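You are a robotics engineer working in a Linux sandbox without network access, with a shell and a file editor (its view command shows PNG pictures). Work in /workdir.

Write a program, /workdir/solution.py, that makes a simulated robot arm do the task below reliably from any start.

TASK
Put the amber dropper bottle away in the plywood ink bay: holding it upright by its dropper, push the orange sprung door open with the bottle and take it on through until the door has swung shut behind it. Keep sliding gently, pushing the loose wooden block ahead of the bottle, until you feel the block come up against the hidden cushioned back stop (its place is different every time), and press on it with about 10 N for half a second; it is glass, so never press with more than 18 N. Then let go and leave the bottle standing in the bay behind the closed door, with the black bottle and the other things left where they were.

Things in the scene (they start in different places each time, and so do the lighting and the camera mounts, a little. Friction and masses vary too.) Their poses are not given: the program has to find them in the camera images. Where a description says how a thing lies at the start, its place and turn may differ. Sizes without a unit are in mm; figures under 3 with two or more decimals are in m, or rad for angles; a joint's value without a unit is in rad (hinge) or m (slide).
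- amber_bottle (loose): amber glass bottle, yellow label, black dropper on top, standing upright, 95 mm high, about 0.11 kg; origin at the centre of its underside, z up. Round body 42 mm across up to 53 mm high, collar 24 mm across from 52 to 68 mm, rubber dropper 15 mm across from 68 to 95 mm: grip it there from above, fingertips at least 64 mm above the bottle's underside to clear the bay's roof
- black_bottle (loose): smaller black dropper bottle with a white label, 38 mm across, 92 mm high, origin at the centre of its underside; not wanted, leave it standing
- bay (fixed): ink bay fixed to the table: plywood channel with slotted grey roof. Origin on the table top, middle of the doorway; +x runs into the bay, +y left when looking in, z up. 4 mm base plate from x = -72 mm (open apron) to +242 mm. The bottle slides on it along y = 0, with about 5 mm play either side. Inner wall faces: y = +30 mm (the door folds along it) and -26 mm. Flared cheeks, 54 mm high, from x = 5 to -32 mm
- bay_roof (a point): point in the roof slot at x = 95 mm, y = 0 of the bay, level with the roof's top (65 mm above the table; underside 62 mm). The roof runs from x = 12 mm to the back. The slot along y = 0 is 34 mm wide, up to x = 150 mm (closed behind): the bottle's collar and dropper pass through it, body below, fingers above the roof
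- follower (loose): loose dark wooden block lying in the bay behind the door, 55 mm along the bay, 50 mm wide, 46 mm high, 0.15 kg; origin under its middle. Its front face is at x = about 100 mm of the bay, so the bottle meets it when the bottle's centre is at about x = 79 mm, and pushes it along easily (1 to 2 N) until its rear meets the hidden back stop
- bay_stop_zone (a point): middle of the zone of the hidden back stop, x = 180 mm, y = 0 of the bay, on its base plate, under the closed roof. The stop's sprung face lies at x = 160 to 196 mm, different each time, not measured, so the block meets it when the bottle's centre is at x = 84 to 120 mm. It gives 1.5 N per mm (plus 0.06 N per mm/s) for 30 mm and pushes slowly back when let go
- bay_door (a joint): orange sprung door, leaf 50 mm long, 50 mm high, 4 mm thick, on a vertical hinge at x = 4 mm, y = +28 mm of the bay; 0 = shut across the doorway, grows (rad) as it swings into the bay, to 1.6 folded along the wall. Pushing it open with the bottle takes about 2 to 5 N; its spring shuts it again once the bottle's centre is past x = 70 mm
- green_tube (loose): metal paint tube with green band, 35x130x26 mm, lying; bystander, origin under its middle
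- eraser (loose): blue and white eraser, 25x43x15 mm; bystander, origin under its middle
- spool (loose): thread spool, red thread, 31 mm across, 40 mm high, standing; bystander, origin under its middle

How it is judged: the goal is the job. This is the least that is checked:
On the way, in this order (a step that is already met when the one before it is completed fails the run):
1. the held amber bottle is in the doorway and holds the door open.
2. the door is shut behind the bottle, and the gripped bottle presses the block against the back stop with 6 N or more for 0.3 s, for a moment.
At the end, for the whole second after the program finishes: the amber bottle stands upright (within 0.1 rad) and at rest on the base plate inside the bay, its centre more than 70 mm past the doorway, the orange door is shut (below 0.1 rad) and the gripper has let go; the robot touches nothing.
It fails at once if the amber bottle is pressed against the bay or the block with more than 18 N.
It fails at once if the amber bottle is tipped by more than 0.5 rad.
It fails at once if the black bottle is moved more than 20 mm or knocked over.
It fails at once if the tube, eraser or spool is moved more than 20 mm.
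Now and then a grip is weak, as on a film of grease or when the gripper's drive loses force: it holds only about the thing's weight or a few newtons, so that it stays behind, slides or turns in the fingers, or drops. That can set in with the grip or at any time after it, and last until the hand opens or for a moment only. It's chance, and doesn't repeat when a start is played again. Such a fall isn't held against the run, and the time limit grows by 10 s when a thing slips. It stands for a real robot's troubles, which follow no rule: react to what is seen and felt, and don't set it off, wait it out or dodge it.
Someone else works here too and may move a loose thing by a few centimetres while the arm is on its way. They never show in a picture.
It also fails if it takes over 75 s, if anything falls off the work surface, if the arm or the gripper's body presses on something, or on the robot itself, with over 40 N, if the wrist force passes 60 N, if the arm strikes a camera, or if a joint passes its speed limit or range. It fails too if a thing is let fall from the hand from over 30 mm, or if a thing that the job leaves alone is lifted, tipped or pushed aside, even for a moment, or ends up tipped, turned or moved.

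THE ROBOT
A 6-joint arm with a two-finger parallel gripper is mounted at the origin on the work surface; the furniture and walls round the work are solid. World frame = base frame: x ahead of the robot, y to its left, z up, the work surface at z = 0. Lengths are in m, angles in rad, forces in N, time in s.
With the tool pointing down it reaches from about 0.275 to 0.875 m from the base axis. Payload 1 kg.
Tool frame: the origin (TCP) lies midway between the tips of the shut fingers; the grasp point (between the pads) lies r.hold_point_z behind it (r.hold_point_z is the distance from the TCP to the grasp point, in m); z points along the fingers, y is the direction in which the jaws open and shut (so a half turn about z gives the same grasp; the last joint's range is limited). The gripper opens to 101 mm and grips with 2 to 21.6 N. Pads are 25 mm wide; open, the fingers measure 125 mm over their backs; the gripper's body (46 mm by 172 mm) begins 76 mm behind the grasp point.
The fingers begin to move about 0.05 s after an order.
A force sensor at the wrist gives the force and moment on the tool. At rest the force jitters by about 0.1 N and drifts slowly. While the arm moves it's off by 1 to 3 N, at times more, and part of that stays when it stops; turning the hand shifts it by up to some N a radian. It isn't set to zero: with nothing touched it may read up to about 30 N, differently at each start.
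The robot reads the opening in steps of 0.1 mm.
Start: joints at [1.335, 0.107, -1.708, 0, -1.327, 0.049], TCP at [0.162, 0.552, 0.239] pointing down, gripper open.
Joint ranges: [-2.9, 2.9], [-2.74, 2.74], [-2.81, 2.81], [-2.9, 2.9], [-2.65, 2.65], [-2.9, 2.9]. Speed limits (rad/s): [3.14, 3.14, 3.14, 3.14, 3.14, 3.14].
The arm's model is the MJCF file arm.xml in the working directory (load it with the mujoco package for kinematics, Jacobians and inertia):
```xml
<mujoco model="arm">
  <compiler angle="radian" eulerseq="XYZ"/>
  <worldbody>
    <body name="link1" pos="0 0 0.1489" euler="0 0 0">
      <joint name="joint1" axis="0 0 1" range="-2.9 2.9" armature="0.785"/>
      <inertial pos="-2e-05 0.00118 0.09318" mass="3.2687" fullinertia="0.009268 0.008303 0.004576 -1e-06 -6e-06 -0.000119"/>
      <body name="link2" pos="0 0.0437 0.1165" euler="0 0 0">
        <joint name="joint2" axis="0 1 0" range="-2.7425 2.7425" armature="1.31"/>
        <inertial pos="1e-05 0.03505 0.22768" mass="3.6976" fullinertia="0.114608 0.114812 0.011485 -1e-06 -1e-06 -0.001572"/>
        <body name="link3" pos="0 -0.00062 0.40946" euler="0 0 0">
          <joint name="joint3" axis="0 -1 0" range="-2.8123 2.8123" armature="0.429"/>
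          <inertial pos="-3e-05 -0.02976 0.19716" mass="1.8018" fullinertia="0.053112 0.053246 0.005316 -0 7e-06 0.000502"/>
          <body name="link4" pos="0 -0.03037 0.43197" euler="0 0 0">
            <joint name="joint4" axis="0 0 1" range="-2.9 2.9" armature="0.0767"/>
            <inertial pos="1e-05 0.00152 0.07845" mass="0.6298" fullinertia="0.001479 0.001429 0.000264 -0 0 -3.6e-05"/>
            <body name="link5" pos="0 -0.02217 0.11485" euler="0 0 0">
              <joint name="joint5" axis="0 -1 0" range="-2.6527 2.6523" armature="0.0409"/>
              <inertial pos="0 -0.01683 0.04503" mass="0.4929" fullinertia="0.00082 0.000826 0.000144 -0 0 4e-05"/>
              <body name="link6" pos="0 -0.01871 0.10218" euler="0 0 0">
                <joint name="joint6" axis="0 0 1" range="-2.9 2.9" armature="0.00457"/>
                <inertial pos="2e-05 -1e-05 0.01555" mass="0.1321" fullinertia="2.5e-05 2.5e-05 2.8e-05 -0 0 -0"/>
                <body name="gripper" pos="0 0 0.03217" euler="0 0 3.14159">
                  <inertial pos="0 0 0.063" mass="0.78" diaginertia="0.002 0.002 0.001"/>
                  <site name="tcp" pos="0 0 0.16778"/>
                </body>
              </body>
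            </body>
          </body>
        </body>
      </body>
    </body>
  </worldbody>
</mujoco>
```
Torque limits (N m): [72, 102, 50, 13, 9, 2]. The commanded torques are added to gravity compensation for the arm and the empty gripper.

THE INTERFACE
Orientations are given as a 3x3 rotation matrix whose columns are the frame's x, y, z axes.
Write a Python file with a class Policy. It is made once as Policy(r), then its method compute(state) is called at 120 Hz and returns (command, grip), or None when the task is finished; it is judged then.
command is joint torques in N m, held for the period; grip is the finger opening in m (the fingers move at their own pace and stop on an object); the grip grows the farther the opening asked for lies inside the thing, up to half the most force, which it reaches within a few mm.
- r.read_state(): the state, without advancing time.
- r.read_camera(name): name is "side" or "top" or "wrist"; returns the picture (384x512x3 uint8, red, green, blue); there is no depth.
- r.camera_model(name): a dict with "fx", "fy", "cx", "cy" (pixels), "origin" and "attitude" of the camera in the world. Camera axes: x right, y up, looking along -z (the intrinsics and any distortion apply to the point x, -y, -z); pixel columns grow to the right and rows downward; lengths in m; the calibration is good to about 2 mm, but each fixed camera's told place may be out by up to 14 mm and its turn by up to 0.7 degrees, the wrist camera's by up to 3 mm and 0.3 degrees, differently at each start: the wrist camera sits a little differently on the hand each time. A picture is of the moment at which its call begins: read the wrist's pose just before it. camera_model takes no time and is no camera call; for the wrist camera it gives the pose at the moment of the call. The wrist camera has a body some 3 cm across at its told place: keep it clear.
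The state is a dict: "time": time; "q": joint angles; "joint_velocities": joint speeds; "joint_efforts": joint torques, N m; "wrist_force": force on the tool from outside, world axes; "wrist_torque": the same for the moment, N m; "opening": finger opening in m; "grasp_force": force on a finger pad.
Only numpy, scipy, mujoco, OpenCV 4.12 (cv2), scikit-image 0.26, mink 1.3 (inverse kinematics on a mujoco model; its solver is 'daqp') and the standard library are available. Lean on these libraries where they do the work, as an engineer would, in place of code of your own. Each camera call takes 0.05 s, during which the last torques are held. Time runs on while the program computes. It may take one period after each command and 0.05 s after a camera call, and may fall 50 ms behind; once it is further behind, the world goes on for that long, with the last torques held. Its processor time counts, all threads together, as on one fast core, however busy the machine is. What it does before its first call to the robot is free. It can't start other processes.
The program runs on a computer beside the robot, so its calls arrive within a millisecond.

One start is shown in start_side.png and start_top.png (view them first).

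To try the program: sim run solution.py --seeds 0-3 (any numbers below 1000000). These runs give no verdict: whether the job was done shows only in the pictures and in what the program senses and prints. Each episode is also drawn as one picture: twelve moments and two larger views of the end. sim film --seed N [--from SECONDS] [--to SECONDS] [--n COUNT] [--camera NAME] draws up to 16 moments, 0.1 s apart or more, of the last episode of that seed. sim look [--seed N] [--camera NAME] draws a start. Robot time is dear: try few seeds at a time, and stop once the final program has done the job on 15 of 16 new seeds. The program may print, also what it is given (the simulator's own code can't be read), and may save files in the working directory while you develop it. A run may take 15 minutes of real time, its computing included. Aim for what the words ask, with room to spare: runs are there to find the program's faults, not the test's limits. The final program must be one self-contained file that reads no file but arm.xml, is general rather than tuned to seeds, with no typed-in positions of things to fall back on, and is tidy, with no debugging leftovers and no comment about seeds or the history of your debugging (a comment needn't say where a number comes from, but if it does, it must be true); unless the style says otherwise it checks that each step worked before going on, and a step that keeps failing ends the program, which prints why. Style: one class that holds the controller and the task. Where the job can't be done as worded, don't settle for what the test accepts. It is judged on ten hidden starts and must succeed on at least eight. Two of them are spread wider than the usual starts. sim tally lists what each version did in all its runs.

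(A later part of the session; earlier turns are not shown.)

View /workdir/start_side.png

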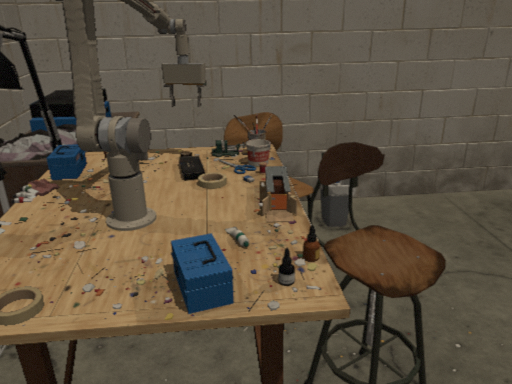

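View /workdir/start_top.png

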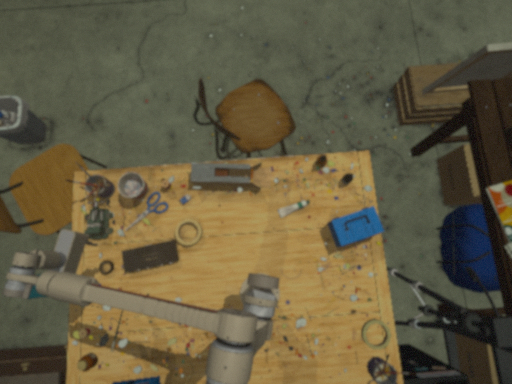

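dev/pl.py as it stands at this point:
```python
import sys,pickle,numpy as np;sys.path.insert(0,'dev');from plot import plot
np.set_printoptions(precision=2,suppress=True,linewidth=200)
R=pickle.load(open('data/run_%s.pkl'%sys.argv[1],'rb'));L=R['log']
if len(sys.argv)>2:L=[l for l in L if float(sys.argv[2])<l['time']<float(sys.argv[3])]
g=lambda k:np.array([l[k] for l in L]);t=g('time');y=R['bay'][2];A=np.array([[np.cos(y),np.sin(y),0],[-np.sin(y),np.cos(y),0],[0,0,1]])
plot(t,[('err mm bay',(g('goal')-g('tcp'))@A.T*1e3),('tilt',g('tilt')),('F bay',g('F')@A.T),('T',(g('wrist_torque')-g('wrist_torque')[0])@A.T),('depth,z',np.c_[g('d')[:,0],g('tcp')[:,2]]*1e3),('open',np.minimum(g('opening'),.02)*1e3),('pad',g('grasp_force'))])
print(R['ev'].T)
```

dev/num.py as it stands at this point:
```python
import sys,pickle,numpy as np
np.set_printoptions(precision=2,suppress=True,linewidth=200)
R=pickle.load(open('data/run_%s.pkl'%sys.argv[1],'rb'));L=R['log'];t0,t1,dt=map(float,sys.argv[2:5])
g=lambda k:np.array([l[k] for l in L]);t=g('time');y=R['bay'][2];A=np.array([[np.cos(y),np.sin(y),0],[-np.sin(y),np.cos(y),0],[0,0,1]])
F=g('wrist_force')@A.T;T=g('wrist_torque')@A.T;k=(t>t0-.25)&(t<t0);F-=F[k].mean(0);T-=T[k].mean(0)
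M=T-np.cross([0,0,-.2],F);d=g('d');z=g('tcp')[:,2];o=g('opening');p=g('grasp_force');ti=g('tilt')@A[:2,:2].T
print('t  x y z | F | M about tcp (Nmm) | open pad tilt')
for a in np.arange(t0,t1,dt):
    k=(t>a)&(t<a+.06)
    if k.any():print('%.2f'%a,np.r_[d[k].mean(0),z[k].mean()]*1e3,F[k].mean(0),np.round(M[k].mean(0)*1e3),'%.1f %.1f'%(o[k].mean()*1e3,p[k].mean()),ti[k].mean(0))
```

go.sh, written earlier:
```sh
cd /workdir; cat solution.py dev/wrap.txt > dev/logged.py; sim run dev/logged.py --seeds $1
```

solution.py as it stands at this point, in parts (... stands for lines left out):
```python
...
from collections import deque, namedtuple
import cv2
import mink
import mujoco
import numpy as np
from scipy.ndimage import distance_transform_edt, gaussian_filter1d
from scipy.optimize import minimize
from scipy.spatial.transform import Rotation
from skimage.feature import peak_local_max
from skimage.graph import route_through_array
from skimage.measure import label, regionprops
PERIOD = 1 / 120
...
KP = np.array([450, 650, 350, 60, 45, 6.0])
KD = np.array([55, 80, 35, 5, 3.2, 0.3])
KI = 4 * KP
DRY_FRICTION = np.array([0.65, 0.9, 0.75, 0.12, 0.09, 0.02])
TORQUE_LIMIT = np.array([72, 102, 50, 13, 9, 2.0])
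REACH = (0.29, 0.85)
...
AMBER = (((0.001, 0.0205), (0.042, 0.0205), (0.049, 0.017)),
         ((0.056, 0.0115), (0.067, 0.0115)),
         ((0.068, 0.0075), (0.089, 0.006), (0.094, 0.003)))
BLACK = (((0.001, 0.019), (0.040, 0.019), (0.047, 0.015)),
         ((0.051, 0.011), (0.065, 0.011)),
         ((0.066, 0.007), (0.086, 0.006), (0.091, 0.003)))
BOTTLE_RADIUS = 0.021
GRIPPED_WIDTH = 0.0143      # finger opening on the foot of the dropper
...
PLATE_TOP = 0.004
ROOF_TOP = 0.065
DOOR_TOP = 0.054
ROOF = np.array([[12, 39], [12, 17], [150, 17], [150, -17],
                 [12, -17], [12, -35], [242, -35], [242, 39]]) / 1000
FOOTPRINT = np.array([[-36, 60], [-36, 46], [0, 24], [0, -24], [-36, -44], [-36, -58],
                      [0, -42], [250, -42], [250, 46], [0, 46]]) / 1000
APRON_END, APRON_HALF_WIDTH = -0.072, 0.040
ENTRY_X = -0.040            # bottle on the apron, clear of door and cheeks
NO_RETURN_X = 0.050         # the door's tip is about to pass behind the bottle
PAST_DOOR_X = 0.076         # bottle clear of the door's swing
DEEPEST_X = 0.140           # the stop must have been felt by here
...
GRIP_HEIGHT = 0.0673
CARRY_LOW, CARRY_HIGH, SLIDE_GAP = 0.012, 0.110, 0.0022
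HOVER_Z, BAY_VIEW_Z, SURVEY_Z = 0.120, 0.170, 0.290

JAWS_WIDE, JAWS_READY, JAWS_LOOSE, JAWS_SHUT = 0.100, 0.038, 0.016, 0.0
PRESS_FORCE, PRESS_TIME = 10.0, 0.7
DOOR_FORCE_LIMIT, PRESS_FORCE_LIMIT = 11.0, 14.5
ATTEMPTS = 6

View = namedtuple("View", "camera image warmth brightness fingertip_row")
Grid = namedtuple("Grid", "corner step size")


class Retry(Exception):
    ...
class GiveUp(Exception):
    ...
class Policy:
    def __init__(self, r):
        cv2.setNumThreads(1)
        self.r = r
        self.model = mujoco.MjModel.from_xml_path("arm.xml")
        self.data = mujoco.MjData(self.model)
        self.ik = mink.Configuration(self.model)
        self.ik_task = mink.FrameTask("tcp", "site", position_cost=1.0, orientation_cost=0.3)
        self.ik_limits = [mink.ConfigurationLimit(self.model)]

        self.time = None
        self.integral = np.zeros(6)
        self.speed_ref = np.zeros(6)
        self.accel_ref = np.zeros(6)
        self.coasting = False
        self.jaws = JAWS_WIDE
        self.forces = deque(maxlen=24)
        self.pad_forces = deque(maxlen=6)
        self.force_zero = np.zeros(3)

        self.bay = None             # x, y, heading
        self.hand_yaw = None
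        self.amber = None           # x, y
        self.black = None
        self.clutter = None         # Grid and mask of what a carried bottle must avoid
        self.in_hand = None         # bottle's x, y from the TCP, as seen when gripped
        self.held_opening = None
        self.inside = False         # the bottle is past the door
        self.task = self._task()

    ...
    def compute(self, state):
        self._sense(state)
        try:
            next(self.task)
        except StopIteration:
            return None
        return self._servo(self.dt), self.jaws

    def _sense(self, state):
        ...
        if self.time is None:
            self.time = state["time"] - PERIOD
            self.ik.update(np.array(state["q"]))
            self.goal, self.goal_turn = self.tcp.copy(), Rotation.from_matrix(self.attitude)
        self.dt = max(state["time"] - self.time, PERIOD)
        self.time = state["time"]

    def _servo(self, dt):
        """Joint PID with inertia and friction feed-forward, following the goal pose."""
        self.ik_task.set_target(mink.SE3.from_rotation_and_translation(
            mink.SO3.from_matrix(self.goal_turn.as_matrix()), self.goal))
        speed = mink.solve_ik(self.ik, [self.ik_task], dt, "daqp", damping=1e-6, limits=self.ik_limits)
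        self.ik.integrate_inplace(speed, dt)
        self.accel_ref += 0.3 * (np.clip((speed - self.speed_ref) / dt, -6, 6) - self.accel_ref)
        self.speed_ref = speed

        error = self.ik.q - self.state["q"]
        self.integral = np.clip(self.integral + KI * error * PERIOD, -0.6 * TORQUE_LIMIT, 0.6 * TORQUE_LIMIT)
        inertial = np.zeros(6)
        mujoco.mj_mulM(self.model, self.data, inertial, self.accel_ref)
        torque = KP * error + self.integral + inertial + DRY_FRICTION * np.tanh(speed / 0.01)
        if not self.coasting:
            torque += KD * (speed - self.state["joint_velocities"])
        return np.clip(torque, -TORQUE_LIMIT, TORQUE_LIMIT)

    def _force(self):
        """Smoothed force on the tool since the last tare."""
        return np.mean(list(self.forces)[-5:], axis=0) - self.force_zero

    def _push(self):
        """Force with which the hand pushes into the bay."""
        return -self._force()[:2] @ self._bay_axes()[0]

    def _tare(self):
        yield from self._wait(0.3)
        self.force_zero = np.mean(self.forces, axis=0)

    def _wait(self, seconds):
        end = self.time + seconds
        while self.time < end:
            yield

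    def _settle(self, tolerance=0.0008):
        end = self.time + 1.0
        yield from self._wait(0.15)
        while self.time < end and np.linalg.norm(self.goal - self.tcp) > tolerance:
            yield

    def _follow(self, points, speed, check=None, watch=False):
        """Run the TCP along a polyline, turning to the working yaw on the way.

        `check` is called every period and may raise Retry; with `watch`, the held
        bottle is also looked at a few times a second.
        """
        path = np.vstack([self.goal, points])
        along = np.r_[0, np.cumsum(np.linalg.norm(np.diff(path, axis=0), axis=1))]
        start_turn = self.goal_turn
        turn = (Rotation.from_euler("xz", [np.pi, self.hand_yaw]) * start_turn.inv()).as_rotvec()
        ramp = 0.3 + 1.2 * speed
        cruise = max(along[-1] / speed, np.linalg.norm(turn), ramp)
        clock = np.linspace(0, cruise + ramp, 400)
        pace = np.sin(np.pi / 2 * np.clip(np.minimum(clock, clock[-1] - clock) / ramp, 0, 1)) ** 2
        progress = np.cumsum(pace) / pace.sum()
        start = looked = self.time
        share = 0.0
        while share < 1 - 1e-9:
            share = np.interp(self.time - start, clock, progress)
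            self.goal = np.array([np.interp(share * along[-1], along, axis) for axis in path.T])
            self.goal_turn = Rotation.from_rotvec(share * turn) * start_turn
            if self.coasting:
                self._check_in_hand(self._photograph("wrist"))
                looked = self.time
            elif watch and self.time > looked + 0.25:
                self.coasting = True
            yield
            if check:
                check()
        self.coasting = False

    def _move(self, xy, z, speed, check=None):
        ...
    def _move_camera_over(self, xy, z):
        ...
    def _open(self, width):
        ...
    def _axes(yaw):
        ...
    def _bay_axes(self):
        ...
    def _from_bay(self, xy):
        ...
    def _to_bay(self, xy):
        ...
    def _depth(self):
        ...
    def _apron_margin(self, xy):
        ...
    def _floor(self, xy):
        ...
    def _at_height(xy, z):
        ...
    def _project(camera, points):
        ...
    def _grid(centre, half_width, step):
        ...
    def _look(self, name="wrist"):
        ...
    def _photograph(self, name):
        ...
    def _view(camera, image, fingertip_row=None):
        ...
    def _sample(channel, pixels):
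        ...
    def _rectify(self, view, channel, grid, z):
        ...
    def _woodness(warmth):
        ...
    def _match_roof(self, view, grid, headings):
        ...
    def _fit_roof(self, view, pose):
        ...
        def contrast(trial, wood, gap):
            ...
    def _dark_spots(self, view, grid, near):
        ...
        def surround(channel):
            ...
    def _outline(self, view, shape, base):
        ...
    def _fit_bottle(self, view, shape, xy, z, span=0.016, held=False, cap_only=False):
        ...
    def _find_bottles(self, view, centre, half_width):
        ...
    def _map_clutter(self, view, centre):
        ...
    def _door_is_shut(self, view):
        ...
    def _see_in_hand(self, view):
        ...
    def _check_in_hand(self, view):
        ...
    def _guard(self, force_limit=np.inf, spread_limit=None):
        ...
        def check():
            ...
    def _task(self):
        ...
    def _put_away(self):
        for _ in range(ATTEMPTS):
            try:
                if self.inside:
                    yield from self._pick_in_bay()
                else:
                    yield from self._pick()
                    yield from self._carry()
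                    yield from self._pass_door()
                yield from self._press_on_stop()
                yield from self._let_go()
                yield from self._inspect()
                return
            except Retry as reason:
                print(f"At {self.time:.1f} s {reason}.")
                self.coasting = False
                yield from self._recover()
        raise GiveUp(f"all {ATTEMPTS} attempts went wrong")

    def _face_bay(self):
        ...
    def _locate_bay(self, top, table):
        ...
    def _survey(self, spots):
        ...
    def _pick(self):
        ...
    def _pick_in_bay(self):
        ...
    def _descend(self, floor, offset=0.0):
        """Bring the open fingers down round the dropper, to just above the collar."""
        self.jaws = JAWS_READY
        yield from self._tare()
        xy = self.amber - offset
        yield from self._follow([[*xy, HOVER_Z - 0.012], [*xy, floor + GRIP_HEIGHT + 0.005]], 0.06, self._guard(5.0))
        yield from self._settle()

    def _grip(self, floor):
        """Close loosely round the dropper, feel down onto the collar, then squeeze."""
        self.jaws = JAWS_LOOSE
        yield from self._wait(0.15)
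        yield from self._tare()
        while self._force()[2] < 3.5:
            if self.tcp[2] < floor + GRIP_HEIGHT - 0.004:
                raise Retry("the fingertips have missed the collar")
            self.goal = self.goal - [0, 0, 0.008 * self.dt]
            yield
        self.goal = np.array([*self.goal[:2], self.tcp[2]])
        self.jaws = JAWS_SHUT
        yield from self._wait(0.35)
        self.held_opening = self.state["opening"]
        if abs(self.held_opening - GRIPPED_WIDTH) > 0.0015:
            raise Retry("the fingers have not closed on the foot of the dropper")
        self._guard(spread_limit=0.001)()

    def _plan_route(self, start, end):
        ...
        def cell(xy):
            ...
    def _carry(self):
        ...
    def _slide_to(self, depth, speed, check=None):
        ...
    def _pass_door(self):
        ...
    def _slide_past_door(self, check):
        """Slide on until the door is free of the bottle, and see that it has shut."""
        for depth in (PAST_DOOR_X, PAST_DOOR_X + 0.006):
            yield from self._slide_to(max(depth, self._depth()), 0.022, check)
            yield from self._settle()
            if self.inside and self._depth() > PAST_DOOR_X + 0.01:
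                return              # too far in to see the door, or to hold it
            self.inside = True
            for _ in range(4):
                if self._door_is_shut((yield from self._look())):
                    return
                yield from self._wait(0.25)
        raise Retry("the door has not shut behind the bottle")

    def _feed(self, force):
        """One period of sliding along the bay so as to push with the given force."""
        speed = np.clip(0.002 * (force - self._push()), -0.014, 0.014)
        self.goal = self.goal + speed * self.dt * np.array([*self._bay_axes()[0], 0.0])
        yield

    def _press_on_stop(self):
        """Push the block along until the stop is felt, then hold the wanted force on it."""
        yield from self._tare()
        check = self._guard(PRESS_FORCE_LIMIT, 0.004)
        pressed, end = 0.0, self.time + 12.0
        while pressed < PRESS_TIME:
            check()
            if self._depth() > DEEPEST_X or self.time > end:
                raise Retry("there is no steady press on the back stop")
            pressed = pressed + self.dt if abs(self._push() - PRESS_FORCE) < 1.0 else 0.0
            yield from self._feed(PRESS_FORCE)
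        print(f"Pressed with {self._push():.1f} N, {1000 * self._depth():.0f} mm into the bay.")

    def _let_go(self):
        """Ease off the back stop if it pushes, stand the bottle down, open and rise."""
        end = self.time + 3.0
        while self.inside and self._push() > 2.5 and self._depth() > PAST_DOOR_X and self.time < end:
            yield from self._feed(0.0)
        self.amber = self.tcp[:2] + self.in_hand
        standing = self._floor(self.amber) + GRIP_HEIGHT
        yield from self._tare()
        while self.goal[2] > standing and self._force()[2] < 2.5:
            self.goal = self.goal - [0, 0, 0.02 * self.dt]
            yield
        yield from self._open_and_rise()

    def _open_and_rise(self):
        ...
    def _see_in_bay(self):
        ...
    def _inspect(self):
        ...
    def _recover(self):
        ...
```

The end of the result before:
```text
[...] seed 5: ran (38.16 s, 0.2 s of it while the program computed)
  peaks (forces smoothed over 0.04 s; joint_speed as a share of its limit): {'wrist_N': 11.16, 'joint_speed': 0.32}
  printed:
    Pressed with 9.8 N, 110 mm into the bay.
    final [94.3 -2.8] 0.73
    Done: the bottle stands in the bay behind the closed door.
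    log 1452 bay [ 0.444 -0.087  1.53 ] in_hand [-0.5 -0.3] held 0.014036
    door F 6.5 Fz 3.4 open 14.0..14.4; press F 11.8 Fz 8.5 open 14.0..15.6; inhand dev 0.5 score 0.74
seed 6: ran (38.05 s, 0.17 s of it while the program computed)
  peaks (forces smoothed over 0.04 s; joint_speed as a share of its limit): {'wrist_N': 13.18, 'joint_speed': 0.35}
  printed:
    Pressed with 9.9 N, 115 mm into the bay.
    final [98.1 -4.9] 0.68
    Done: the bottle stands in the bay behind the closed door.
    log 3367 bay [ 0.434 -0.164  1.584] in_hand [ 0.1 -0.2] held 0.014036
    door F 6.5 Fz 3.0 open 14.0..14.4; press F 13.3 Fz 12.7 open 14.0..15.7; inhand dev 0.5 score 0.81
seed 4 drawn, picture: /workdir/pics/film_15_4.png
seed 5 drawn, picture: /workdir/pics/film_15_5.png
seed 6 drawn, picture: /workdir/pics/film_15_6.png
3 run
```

```bash
cd /workdir; python dev/pl.py 3367 12 60 >/dev/null; python dev/num.py 3367 26.4 35 .2
```

View /tmp/p.png

```text
t  x y z | F | M about tcp (Nmm) | open pad tilt
26.40 [76.55  0.44 72.95] [ 0.18 -0.09 -0.42] [-4. -3. -0.] 14.0 10.6 [0. 0.]
26.60 [76.52  0.3  73.02] [ 0.19 -0.05 -0.5 ] [-17.   2.  -2.] 14.0 10.6 [0. 0.]
26.80 [79.08 -0.71 73.94] [ 0.06 -0.02 -0.54] [-15. -12.  -4.] 14.0 10.7 [ 0. -0.]
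27.00 [81.52 -1.26 74.42] [-0.02  0.06 -0.82] [ -6. -19.   2.] 14.0 10.7 [ 0. -0.]
27.20 [84.21 -0.84 74.  ] [-0.22  0.14 -0.67] [-40. -58.   2.] 14.0 10.7 [ 0. -0.]
27.40 [86.35 -0.62 73.86] [-0.41 -0.03 -0.74] [-21.  11.  -3.] 14.0 10.7 [-0. -0.]
27.60 [89.25 -0.44 73.66] [-0.45 -0.4  -0.67] [41.  7.  2.] 14.0 10.7 [-0. -0.]
27.80 [92.14 -0.35 73.56] [-0.42  0.16 -0.74] [-70.   7. -13.] 14.0 10.7 [-0. -0.]
28.00 [94.99 -0.34 73.53] [-0.61 -0.21 -0.77] [ -5. -32.  -6.] 14.0 10.7 [-0. -0.]
28.20 [97.79 -0.34 73.52] [-0.45 -0.18 -0.7 ] [-6.  3. -6.] 14.0 10.7 [-0. -0.]
28.40 [100.62  -0.27  73.51] [-0.26 -0.28 -0.75] [ 0. 32. -3.] 14.0 10.7 [-0. -0.]
28.60 [102.93  -0.08  73.62] [-1.47 -0.06 -0.84] [-21.  -7.   4.] 14.0 10.8 [-0. -0.]
28.80 [104.39  -0.22  73.88] [-2.91 -0.17 -0.6 ] [ 6. 26.  1.] 14.0 11.0 [-0. -0.]
29.00 [105.99  -0.43  74.12] [-4.42  0.21 -0.43] [-56.  88.  -4.] 14.2 11.3 [-0.01 -0.  ]
29.20 [107.45  -0.89  74.46] [-5.83  0.01  0.15] [-42.  83.  -2.] 14.2 11.5 [-0.01 -0.  ]
29.40 [109.    -1.35  74.69] [-6.59 -0.17  0.87] [-50. 163. -13.] 14.4 11.5 [-0.01 -0.  ]
29.60 [111.    -1.29  74.44] [-7.35 -0.68  0.85] [ 17. 195.  -7.] 14.8 11.6 [-0.01 -0.  ]
29.80 [112.42  -1.42  74.57] [-8.21 -0.44  2.08] [-27. 168. -11.] 15.1 11.7 [-0. -0.]
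30.00 [113.45  -1.37  74.69] [-8.41 -0.45  3.13] [-34. 235. -15.] 15.3 11.8 [-0. -0.]
30.20 [114.2   -1.34  74.75] [-8.79 -0.31  4.11] [-67. 238. -17.] 15.4 12.0 [-0. -0.]
30.40 [114.68  -1.31  74.78] [-9.29 -0.34  4.96] [-72. 203.  -9.] 15.5 12.2 [-0. -0.]
30.60 [114.97  -1.27  74.78] [-9.53 -0.41  5.7 ] [-59. 215. -14.] 15.6 12.4 [-0. -0.]
30.80 [115.31  -1.23  74.8 ] [-9.63 -0.58  6.51] [-32. 225. -14.] 15.6 12.5 [-0. -0.]
31.00 [115.33  -1.16  74.77] [-9.   -0.58  7.43] [-39. 241. -14.] 15.7 12.8 [-0. -0.]
31.20 [114.41  -1.1   74.62] [-7.65 -0.46  8.87] [-63. 220. -16.] 15.5 12.5 [ 0. -0.]
31.40 [112.63  -1.04  74.42] [-5.85 -0.46 10.6 ] [-76. 128. -19.] 15.2 11.4 [ 0.01 -0.  ]
31.60 [110.73  -0.78  74.2 ] [-4.6  -0.26 11.72] [-114.   36.  -10.] 14.9 10.7 [ 0.01 -0.  ]
31.80 [108.6   -0.52  73.83] [-3.85 -0.51 11.98] [-102.   17.   -9.] 14.6 10.8 [ 0.01 -0.  ]
32.00 [106.53  -0.23  73.46] [-2.61 -0.9  12.01] [-70.  53.  -9.] 14.3 10.9 [ 0.01 -0.  ]
32.20 [105.55  -0.05  73.3 ] [-2.23 -1.01 11.74] [-67. -11. -11.] 14.2 10.8 [ 0. -0.]
32.40 [105.15   0.07  73.23] [-1.74 -0.92 11.86] [-78.  10. -12.] 14.2 10.8 [0. 0.]
32.60 [104.03  -0.53  71.83] [-1.35 -1.71 10.23] [-76. 140.  13.] 19.5 4.6 [-0. -0.]
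32.80 [105.71   0.5   71.24] [ 1.2  -1.09 10.21] [-19. 213.  18.] 37.3 4.2 [0. 0.]
33.00 [105.62   1.02  71.26] [ 0.97 -1.32  8.82] [-26. 186.  23.] 38.0 3.8 [0. 0.]
33.20 [106.26  10.44  74.51] [ 0.18  0.88 -0.19] [-199.    2.   -7.] 38.0 0.0 [0.01 0.02]
33.40 [104.99   4.55  98.35] [-0.37 -0.06  0.24] [-71. -99.  -2.] 38.0 0.0 [0.   0.01]
33.60 [104.02   0.93 116.56] [0.2  0.3  0.76] [-121.    5.   -6.] 38.0 0.0 [0. 0.]
33.80 [103.85   0.99 119.08] [ 0.15 -0.03  0.44] [-38.   4.  -7.] 38.0 0.0 [0. 0.]
34.00 [102.77   1.03 120.5 ] [ 0.35 -0.27  0.5 ] [-10.  34.  -4.] 38.0 0.0 [ 0. -0.]
34.20 [ 97.93   8.53 123.11] [-0.16 -0.43 -0.14] [ 12. -84.   0.] 38.0 0.0 [-0. -0.]
34.40 [ 88.43  24.42 127.23] [ 0.46 -0.72  0.22] [81. 49.  1.] 38.0 0.0 [-0. -0.]
34.60 [ 76.45  43.97 132.53] [ 0.49 -0.15  0.15] [-21.  61.  -2.] 38.0 0.0 [-0. -0.]
34.80 [ 66.26  60.48 137.03] [ 0.12  0.07 -0.01] [-52.  -9.  -5.] 38.0 0.0 [-0. -0.]
35.00 [ 60.87  69.33 139.35] [-0.03  0.05  0.62] [-49. -29.   1.] 38.0 0.0 [-0.  0.]
```

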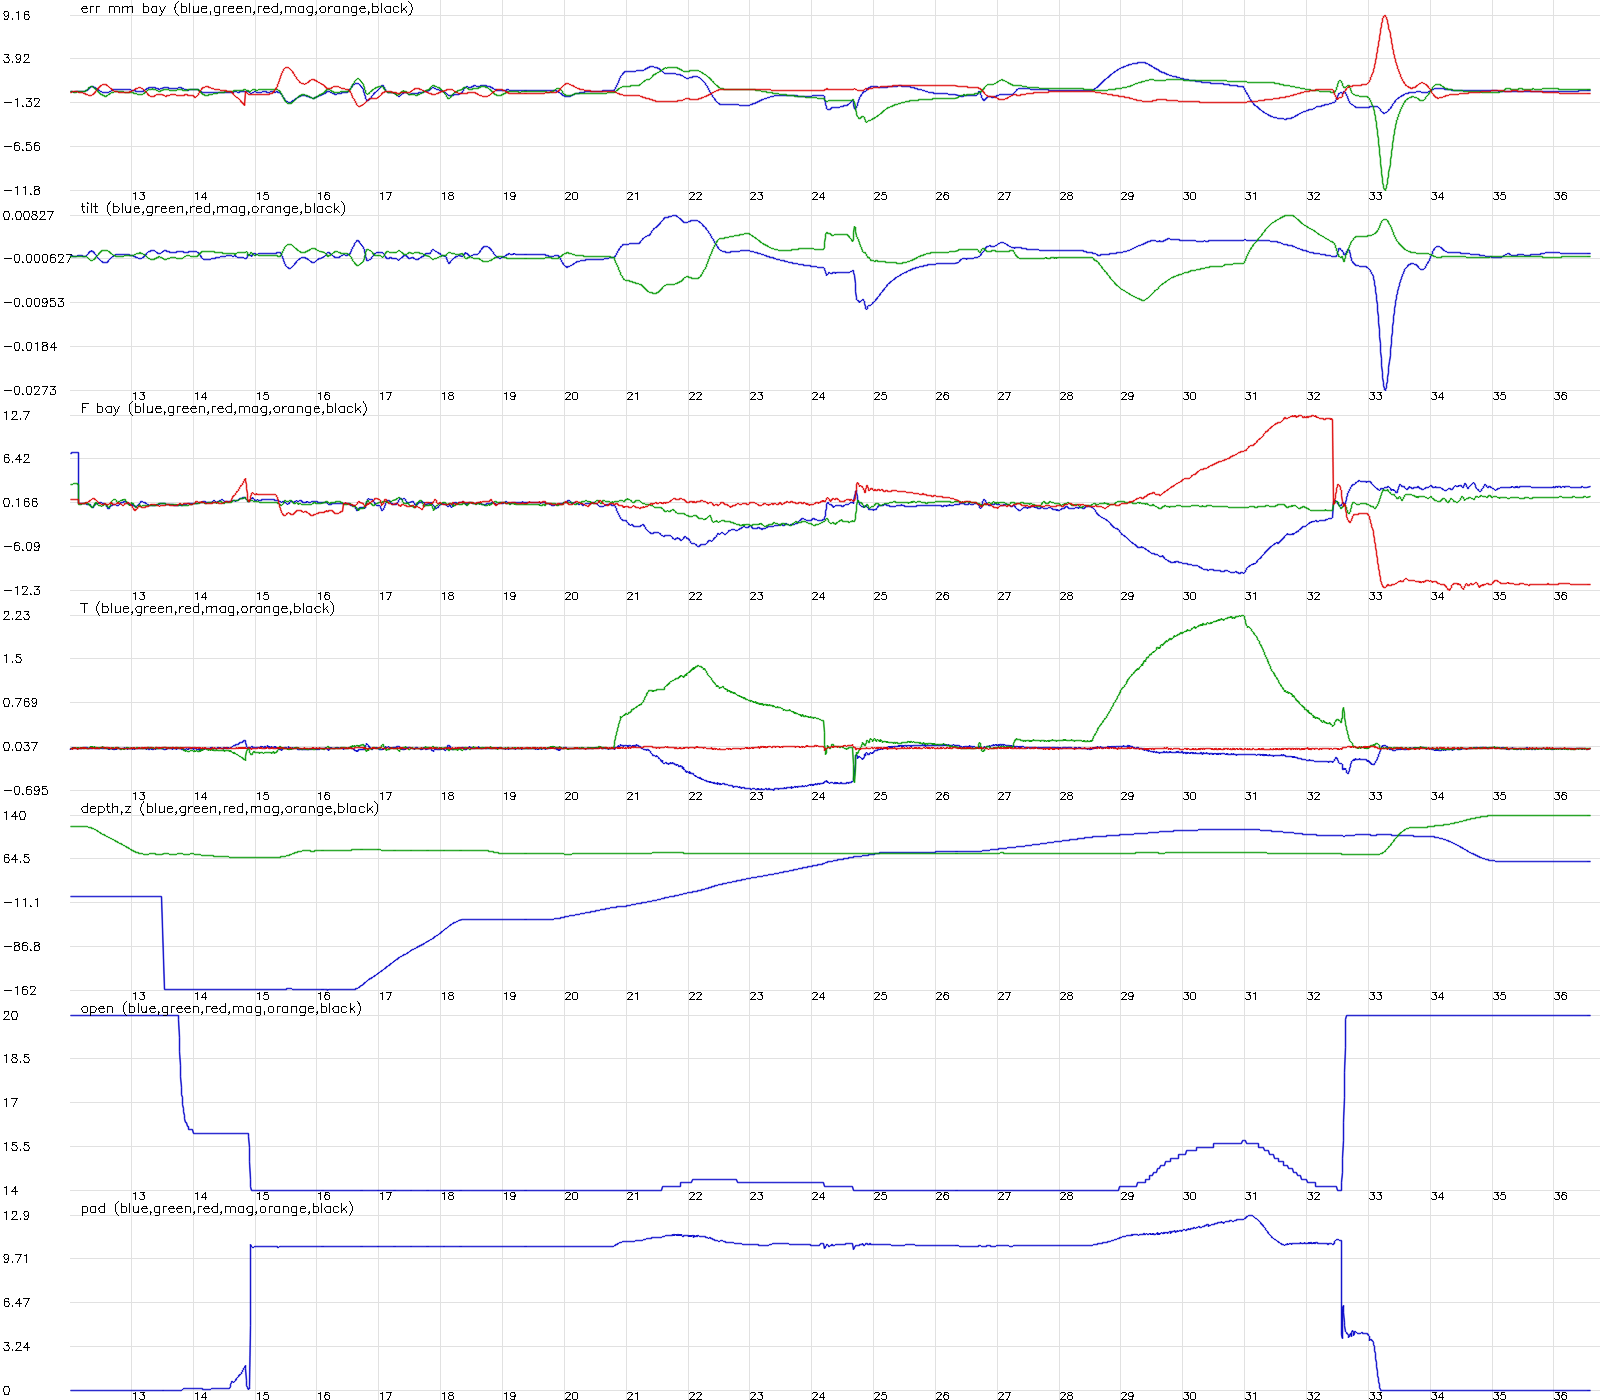

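```bash
cd /workdir; python - <<'E'
s=open('solution.py').read()
def rep(a,b):
    global s
    assert s.count(a)==1,(s.count(a),a)
    s=s.replace(a,b)
rep("ATTEMPTS = 6","PLATE_LOAD_SLIDING, PLATE_LOAD_PRESSING = 1.2, 3.0\nATTEMPTS = 6")
rep('''        self.coasting = False
        self.jaws = JAWS_WIDE
''','''        self.coasting = False       # the next torque will be held during a picture
        self.plate_load = None      # upward force beyond which the hand gives way
        self.rise = 0.0             # how far it has given way
        self.jaws = JAWS_WIDE
''')
rep('''        return self._servo(self.dt), self.jaws
''','''        self._give_way()
        return self._servo(self.dt), self.jaws
''')
rep('''    def _servo(self, dt):''','''    def _give_way(self):
        """A bottle that leans under load brings its edge down on the plate: rise rather than wedge it."""
        if self.plate_load is not None:
            self.rise = np.clip(self.rise + 0.003 * (self._force()[2] - self.plate_load) * self.dt, 0, 0.004)

    def _stiffen(self):
        self.goal, self.rise, self.plate_load = self._target(), 0.0, None

    def _target(self):
        return self.goal + [0, 0, self.rise]

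    def _servo(self, dt):''')
rep("as_matrix()), self.goal))","as_matrix()), self._target()))")
rep("np.linalg.norm(self.goal - self.tcp) > tolerance","np.linalg.norm(self._target() - self.tcp) > tolerance")
rep('''    def _tare(self):
        yield from self._wait(0.3)
        self.force_zero = np.mean(self.forces, axis=0)
''','''    def _tare(self, axes=slice(None)):
        yield from self._wait(0.3)
        self.force_zero[axes] = np.mean(self.forces, axis=0)[axes]
''')
rep('''        for depth in (PAST_DOOR_X,''','''        self.plate_load = PLATE_LOAD_SLIDING
        for depth in (PAST_DOOR_X,''')
rep('''        yield from self._tare()
        check = self._guard(PRESS''','''        yield from self._tare(axes=[0, 1])
        self.plate_load = PLATE_LOAD_PRESSING
        check = self._guard(PRESS''')
rep('''        end = self.time + 3.0
        while self.inside and self._push() > 2.5 and self._depth() > PAST_DOOR_X and self.time < end:
            yield from self._feed(0.0)
''','''        if self.inside:
            self.plate_load = PLATE_LOAD_SLIDING
            end = self.time + 3.0
            while self._push() > 1.5 and self._depth() > PAST_DOOR_X and self.time < end:
                yield from self._feed(-1.0)
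        yield from self._wait(0.3) if self.plate_load else self._tare()
        self._stiffen()
''')
rep('''        yield from self._tare()
        while self.goal[2] > standing and self._force()[2] < 2.5:
''','''        while self.goal[2] > standing and self._force()[2] < PLATE_LOAD_SLIDING:
''')
rep('''        yield from self._wait(0.3) if self.plate_load else self._tare()
''','''        if self.plate_load is None:
            yield from self._tare()
        else:
            yield from self._wait(0.3)
''')
rep("self._force()[2] < PLATE_LOAD_SLIDING:","self._force()[2] < 2.0:")
open('solution.py','w').write(s)
E
sh dev/go.sh 6;python dev/pl.py 3367 19 60 >/dev/null; python dev/num.py 3367 26.4 35 .2
```

View /tmp/p.png

```text
seed 6: ran (53.7 s, 0.25 s of it while the program computed)
  peaks (forces smoothed over 0.04 s; joint_speed as a share of its limit): {'wrist_N': 10.4, 'joint_speed': 0.35}
  printed:
    At 32.5 s the bottle is tilting between the pads.
    final [90.5 -4. ] 0.68
    Pressed with 9.6 N, 115 mm into the bay.
    final [97.5  0.5] 0.75
    Done: the bottle stands in the bay behind the closed door.
    log 3367 bay [ 0.434 -0.164  1.584] in_hand [ 0.1 -0.2] held 0.014036
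    door F 6.5 Fz 3.0 open 14.0..14.4; press F 10.4 Fz 4.2 open 14.0..18.1; inhand dev 0.5 score 0.81
seed 6 drawn, picture: /workdir/pics/film_16_6.png
1 run
t  x y z | F | M about tcp (Nmm) | open pad tilt
26.40 [78.21 -0.67 73.65] [ 0.66  0.13 -0.27] [-3. 76.  4.] 14.0 10.6 [ 0. -0.]
26.60 [80.72 -1.31 74.29] [0.22 0.21 0.04] [11. 40. -4.] 14.0 10.7 [ 0. -0.]
26.80 [83.28 -1.18 74.28] [0.   0.15 0.37] [16. -2. -0.] 14.0 10.7 [ 0. -0.]
27.00 [85.62 -0.79 73.94] [-0.56  0.    0.25] [22.  8.  0.] 14.0 10.7 [-0. -0.]
27.20 [88.51 -0.49 73.69] [-0.8   0.08  0.42] [-11. -41.   2.] 14.0 10.7 [-0. -0.]
27.40 [91.44 -0.25 73.56] [-0.46 -0.03  0.23] [-0. 26.  3.] 14.0 10.7 [-0. -0.]
27.60 [94.32 -0.15 73.55] [-0.46 -0.39  0.26] [62. 16.  5.] 14.0 10.7 [-0. -0.]
27.80 [97.12 -0.09 73.53] [-0.43  0.16  0.21] [-43.  22.  -7.] 14.0 10.7 [ 0. -0.]
28.00 [99.94 -0.04 73.51] [-0.63 -0.21  0.16] [ 22. -15.  -3.] 14.0 10.7 [ 0. -0.]
28.20 [102.48  -0.01  73.54] [-0.85 -0.11  0.32] [21. 31. -1.] 14.0 10.7 [-0.  0.]
28.40 [103.83  -0.09  73.8 ] [-2.01 -0.15  0.4 ] [29. 88.  0.] 14.0 10.9 [-0.  0.]
28.60 [105.46  -0.29  74.06] [-3.92 -0.03  0.34] [ 8. 81.  3.] 14.1 11.2 [-0.01 -0.  ]
28.80 [106.98  -0.59  74.33] [-5.4  -0.11  0.93] [ 28. 114.   1.] 14.2 11.5 [-0.01 -0.  ]
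29.00 [108.48  -1.14  74.7 ] [-6.42  0.04  1.39] [-37. 151.  -4.] 14.3 11.5 [-0.01 -0.  ]
29.20 [110.52  -1.25  74.54] [-7.46 -0.25  1.71] [-20. 150.  -3.] 14.7 11.5 [-0.01 -0.  ]
29.40 [112.11  -1.32  74.53] [-7.94 -0.17  2.93] [-26. 211. -13.] 15.0 11.7 [-0. -0.]
29.60 [113.24  -1.45  74.67] [-8.41 -0.54  3.45] [ 30. 219.  -4.] 15.2 11.8 [-0. -0.]
29.80 [114.18  -1.26  74.86] [-8.9  -0.52  3.99] [  8. 194.  -7.] 15.5 11.9 [-0. -0.]
30.00 [115.15  -0.75  75.11] [-8.7  -0.52  4.33] [ -2. 256. -20.] 15.8 11.9 [-0. -0.]
30.20 [115.89  -0.33  75.27] [-8.76 -0.36  4.38] [-37. 266. -20.] 16.1 12.0 [-0. -0.]
30.40 [116.49   0.02  75.42] [-9.02 -0.44  4.09] [-31. 211. -15.] 16.3 12.0 [-0.  0.]
30.60 [117.07   0.3   75.56] [-8.88 -0.36  3.73] [-37. 221. -18.] 16.5 11.9 [0. 0.]
30.80 [117.55   0.39  75.65] [-8.81 -0.57  3.54] [ -1. 237. -14.] 16.7 11.9 [0. 0.]
31.00 [118.06   0.47  75.77] [-8.64 -0.45  3.45] [-18. 249. -19.] 16.8 11.8 [0. 0.]
31.20 [118.54   0.44  75.86] [-8.59 -0.35  3.26] [-38. 258. -17.] 17.0 11.8 [0. 0.]
31.40 [119.11   0.38  75.94] [-8.47 -0.26  3.17] [-53. 271. -21.] 17.2 11.7 [0. 0.]
31.60 [119.52   0.31  75.98] [-8.63 -0.12  3.16] [-79. 244. -21.] 17.3 11.7 [0. 0.]
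31.80 [120.01   0.24  76.01] [-8.66 -0.13  3.09] [-81. 243. -20.] 17.5 11.6 [0. 0.]
32.00 [120.52   0.16  76.04] [-8.54 -0.18  3.17] [-66. 273. -22.] 17.7 11.6 [0. 0.]
32.20 [121.09   0.1   76.08] [-8.69 -0.13  3.21] [-78. 252. -23.] 17.8 11.5 [0. 0.]
32.40 [121.54   0.07  76.1 ] [-8.57 -0.17  3.24] [-71. 270. -18.] 18.0 11.4 [0. 0.]
32.60 [121.62   0.18  76.1 ] [-6.91 -0.32  2.85] [-53. 272. -24.] 18.0 10.9 [0. 0.]
32.80 [120.45   0.44  76.14] [-5.01 -0.83  2.81] [ 11. 272. -24.] 17.9 9.9 [ 0.01 -0.  ]
33.00 [118.81   1.35  76.26] [-3.72 -0.44  2.76] [-12. 174. -15.] 17.5 9.4 [0.01 0.  ]
33.20 [117.23   1.55  76.45] [-2.71 -0.02  2.02] [-50. 110. -12.] 17.3 9.3 [0.01 0.  ]
33.40 [115.56   1.43  76.69] [-1.68 -0.03  1.63] [-24.  33.   1.] 16.9 9.4 [0.01 0.  ]
33.60 [114.24   1.21  76.96] [-1.05  0.08  1.62] [-36.  39.   0.] 16.5 9.5 [0.01 0.  ]
33.80 [113.34   0.58  77.07] [-0.65  0.11  3.16] [-1. 38.  2.] 16.3 9.6 [0. 0.]
34.00 [113.28   0.55  76.59] [ 0.03 -0.07  1.33] [ 3. 37.  3.] 31.9 0.1 [0. 0.]
34.20 [112.52   0.21  76.75] [-0.16 -0.29  1.09] [41. -8. 11.] 37.9 0.1 [0. 0.]
34.40 [112.13   0.36  79.69] [ 0.2  -0.43  0.58] [71. 49.  5.] 38.0 0.1 [0. 0.]
34.60 [111.91  -0.79  97.59] [ 0.37 -0.1   1.02] [12. 73.  2.] 38.0 0.0 [-0. -0.]
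34.80 [111.99  -0.42 115.12] [0.16 0.04 1.21] [-19.   7.  -6.] 38.0 0.0 [ 0. -0.]
35.00 [112.06   0.52 119.42] [-0.01  0.08  1.26] [-27. -18.   3.] 38.0 0.0 [0. 0.]
```

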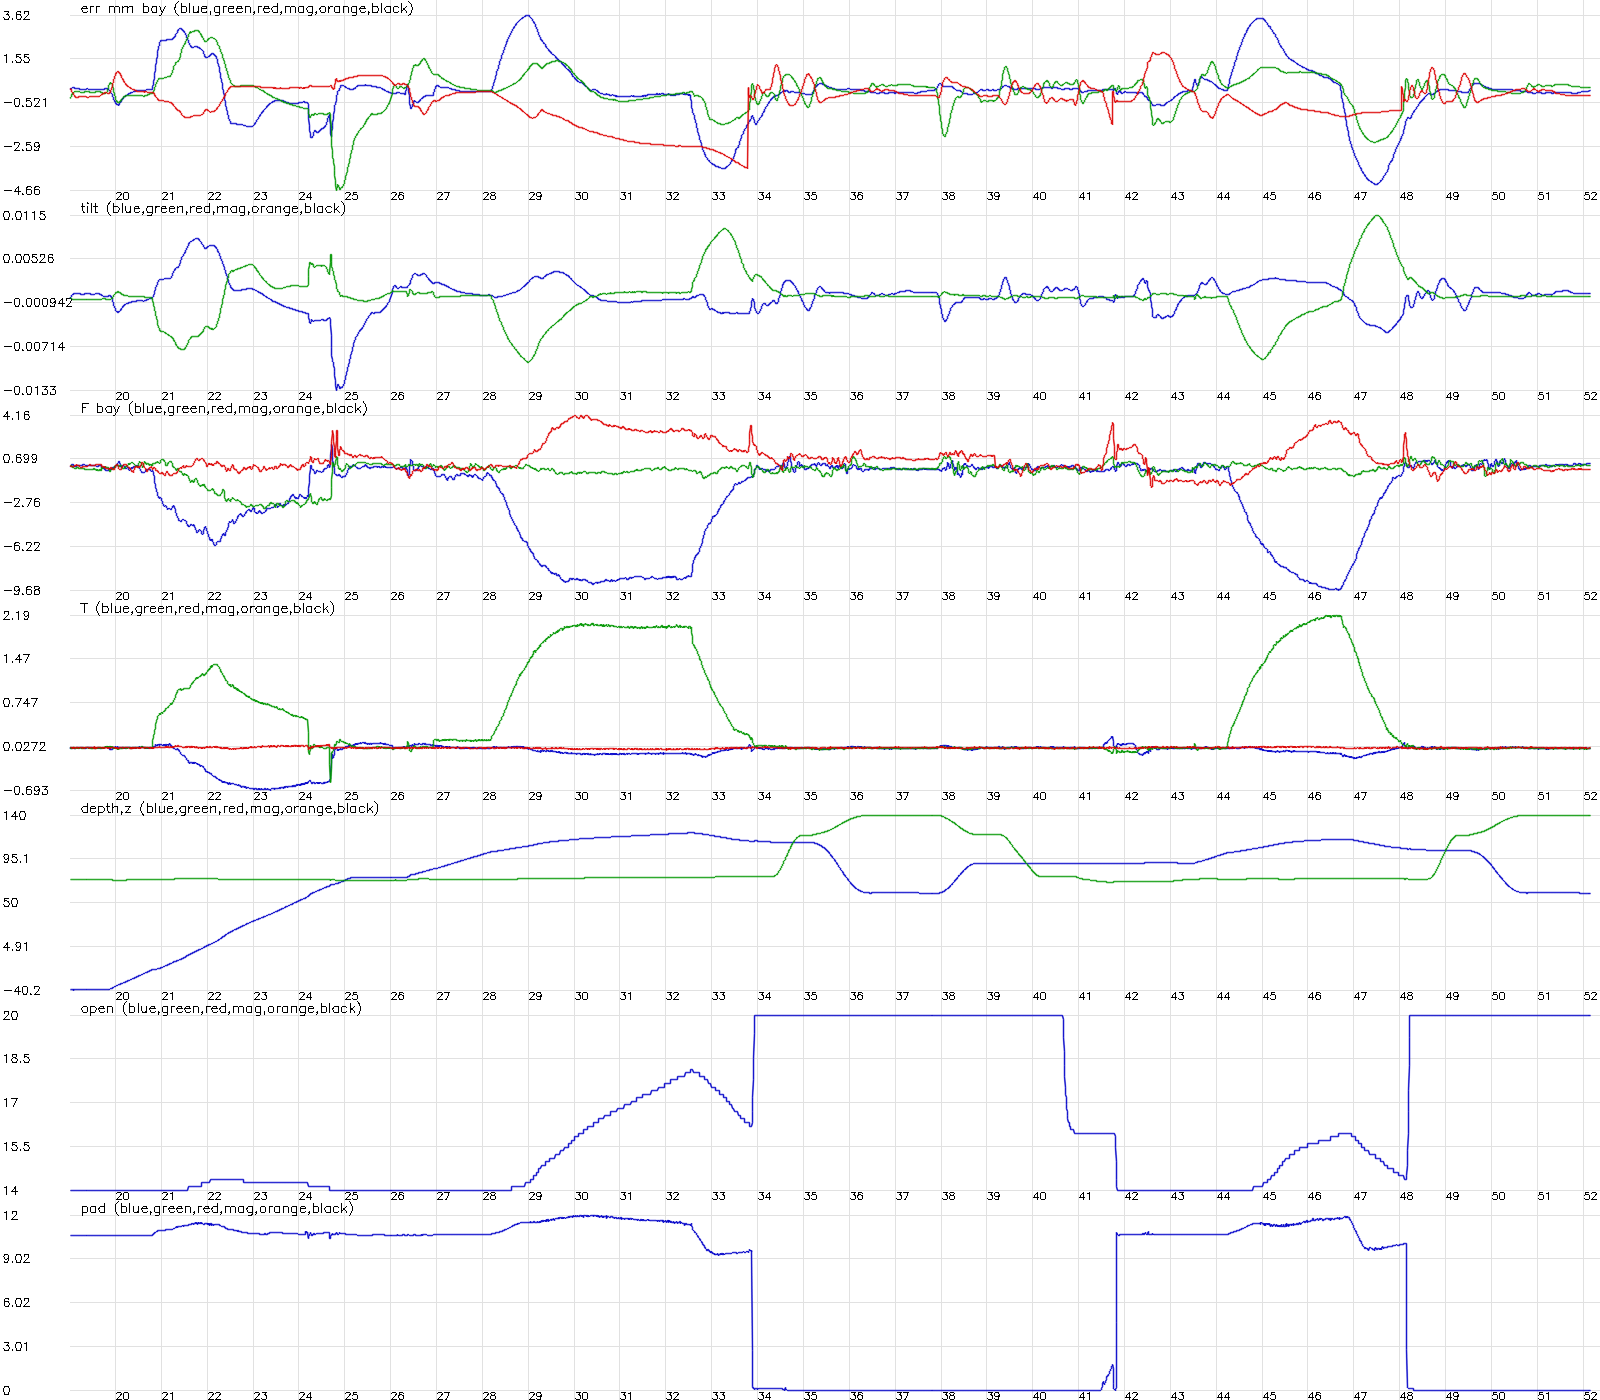

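```bash
cd /workdir; python - <<'E'
s=open('solution.py').read()
def rep(a,b):
    global s
    assert s.count(a)==1,(s.count(a),a)
    s=s.replace(a,b)
rep("PLATE_LOAD_SLIDING, PLATE_LOAD_PRESSING = 1.2, 3.0","PLATE_LOAD = 1.2             # weight the plate takes off the hand while the bottle slides\nBRACING = 0.35              # further load on the plate per newton of push; it keeps the bottle upright")
s=s.replace("PLATE_LOAD_SLIDING","PLATE_LOAD")
rep("self.dt, 0, 0.004)","self.dt, 0, 0.006)")
rep('''        self.plate_load = PLATE_LOAD_PRESSING
''','''        drop = SLIDE_GAP + 0.001
        self.goal, self.rise = self.goal - [0, 0, drop], self.rise + drop
''')
rep('''        speed = np.clip(0.002 * (force - self._push()), -0.014, 0.014)
''','''        self.plate_load = PLATE_LOAD + BRACING * np.clip(self._push(), 0, force)
        speed = np.clip(0.002 * (force - self._push()), -0.014, 0.014)
''')
rep("np.clip(self._push(), 0, force)","max(min(self._push(), force), 0)")
rep('''            self.plate_load = PLATE_LOAD
            end =''','''            end =''')
rep("PRESS_FORCE_LIMIT, 0.004)","PRESS_FORCE_LIMIT, 0.003)")
rep("10.0, 0.7","10.0, 0.6")
open('solution.py','w').write(s)
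w=open('dev/wrap.txt').read().replace("goal=s.goal","goal=s._target()");open('dev/wrap.txt','w').write(w)
E
sh dev/go.sh 6;python dev/pl.py 3367 19 60 >/dev/null; python dev/num.py 3367 26.2 34 .2
```

```text
seed 6: ran (37.17 s, 0.2 s of it while the program computed)
  peaks (forces smoothed over 0.04 s; joint_speed as a share of its limit): {'wrist_N': 10.3, 'joint_speed': 0.35}
  printed:
    Pressed with 9.4 N, 115 mm into the bay.
    final [96.9 -3.4] 0.71
    Done: the bottle stands in the bay behind the closed door.
    log 3367 bay [ 0.434 -0.164  1.584] in_hand [ 0.1 -0.2] held 0.014036
    door F 6.5 Fz 3.0 open 14.0..14.4; press F 10.8 Fz 5.5 open 14.0..15.6; inhand dev 0.5 score 0.81
seed 6 drawn, picture: /workdir/pics/film_17_6.png
1 run
t  x y z | F | M about tcp (Nmm) | open pad tilt
26.20 [76.08 -0.22 73.16] [ 0.03 -0.15 -0.19] [25.  4.  1.] 14.0 10.7 [ 0. -0.]
26.40 [78.21 -0.64 73.13] [ 0.5  -0.02 -0.55] [13. 64.  5.] 14.0 10.6 [ 0. -0.]
26.60 [80.68 -1.19 73.  ] [-0.01  0.09  0.17] [13. 36. -2.] 14.0 10.7 [ 0. -0.]
26.80 [83.07 -1.3  72.94] [-0.38 -0.    1.05] [22.  2.  3.] 14.0 10.7 [-0. -0.]
27.00 [85.15 -1.37 72.94] [-1.16 -0.12  1.64] [28. 15.  6.] 14.0 10.8 [-0. -0.]
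27.20 [87.69 -1.34 72.93] [-1.49 -0.09  2.3 ] [  5. -24.   8.] 14.0 10.9 [-0. -0.]
27.40 [90.61 -1.25 72.93] [-1.26 -0.17  2.32] [17. 44.  9.] 14.0 10.9 [-0. -0.]
27.60 [93.58 -0.87 72.95] [-1.24 -0.6   2.3 ] [80. 36. 11.] 14.0 10.9 [-0. -0.]
27.80 [96.62 -0.3  72.97] [-1.2  -0.06  2.09] [-29.  41.  -2.] 14.0 10.9 [-0. -0.]
28.00 [99.88  0.09 72.95] [-1.36 -0.42  1.91] [40.  2.  2.] 14.0 10.9 [-0.  0.]
28.20 [102.73   0.45  72.99] [-1.55 -0.32  1.62] [31. 55.  0.] 14.0 10.9 [0. 0.]
28.40 [104.38   0.37  73.07] [-3.09 -0.3   1.76] [ 39. 110.   2.] 14.0 11.1 [-0.  0.]
28.60 [105.75   0.21  73.13] [-4.77 -0.17  1.94] [15. 94.  6.] 14.2 11.5 [-0.  0.]
28.80 [107.09  -0.26  73.24] [-6.06 -0.15  2.81] [ 31. 123.   9.] 14.2 11.7 [-0.01  0.  ]
29.00 [108.35  -0.82  73.42] [-6.87  0.18  3.45] [-37. 153.   6.] 14.3 11.8 [-0.01 -0.  ]
29.20 [109.7   -1.27  73.66] [-7.94  0.03  4.34] [-27. 139.   9.] 14.4 12.0 [-0.01 -0.  ]
29.40 [111.13  -1.57  73.93] [-8.36 -0.02  5.14] [-28. 200.  -6.] 14.6 12.0 [-0.01 -0.  ]
29.60 [112.22  -1.7   74.13] [-8.83 -0.44  5.19] [ 30. 206.   0.] 14.9 12.1 [-0. -0.]
29.80 [113.02  -1.53  74.3 ] [-9.39 -0.55  5.35] [ 12. 183.  -6.] 15.0 12.1 [-0. -0.]
30.00 [113.71  -1.    74.47] [-9.3  -0.76  5.29] [ 17. 229. -23.] 15.2 12.1 [-0. -0.]
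30.20 [114.39  -0.23  74.67] [-9.3  -0.51  5.23] [-26. 243. -22.] 15.4 12.1 [-0. -0.]
30.40 [114.73   1.14  74.85] [-8.06 -0.8   3.61] [-23. 212. -32.] 15.6 12.0 [0. 0.]
30.60 [113.32   1.73  74.72] [-6.37 -0.67  3.47] [-26. 163. -31.] 15.4 11.1 [0.01 0.  ]
30.80 [111.46   2.07  74.64] [-4.48 -0.66  2.76] [ 30. 112. -19.] 15.1 10.2 [0.01 0.  ]
31.00 [109.73   2.03  74.65] [-3.09 -0.36  2.22] [ -0.  86. -19.] 15.0 10.1 [0.01 0.  ]
31.20 [107.99   2.03  74.66] [-1.57 -0.18  1.13] [-25.  51. -11.] 14.8 10.0 [0.01 0.  ]
31.40 [106.93   2.15  74.69] [-0.75 -0.06  0.63] [-45.  34. -12.] 14.7 9.9 [0.01 0.01]
31.60 [105.79   0.79  74.53] [-0.34  0.36  2.28] [-76. -23.  -6.] 14.5 10.0 [0. 0.]
31.80 [104.93   0.47  74.36] [-0.11  0.2   0.68] [-59.  -5.  -4.] 30.4 0.0 [0. 0.]
32.00 [104.37   0.31  74.41] [0.23 0.2  0.79] [-40.  41.  -9.] 37.9 0.0 [0. 0.]
32.20 [104.03  -0.12  77.81] [-0.16  0.23  0.38] [-49. -29.  -2.] 38.0 0.0 [ 0. -0.]
32.40 [103.79  -1.25  95.17] [ 0.06 -0.05  1.31] [-3. 11.  6.] 38.0 0.0 [-0. -0.]
32.60 [103.87  -0.44 113.24] [ 0.42 -0.2   1.21] [37. 86. -0.] 38.0 0.0 [-0. -0.]
32.80 [103.94   0.37 119.5 ] [ 0.39 -0.3   1.01] [44. 76.  5.] 38.0 0.0 [0. 0.]
33.00 [103.75   0.51 119.56] [ 0.41 -0.28  0.83] [30. 67.  1.] 38.0 0.0 [0. 0.]
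33.20 [100.59   4.27 121.85] [0.14 0.03 1.14] [-31.  18.  -4.] 38.0 0.0 [-0. -0.]
33.40 [ 93.04  17.15 125.15] [-0.29 -0.06  0.71] [-13. -59.   8.] 38.0 0.0 [ 0. -0.]
33.60 [ 81.59  35.8  130.3 ] [0.21 0.54 1.03] [-118.   46.   -2.] 38.0 0.0 [-0. -0.]
33.80 [ 70.12  54.36 135.36] [-0.07 -0.39  1.09] [81.  5.  8.] 38.0 0.0 [-0. -0.]
```

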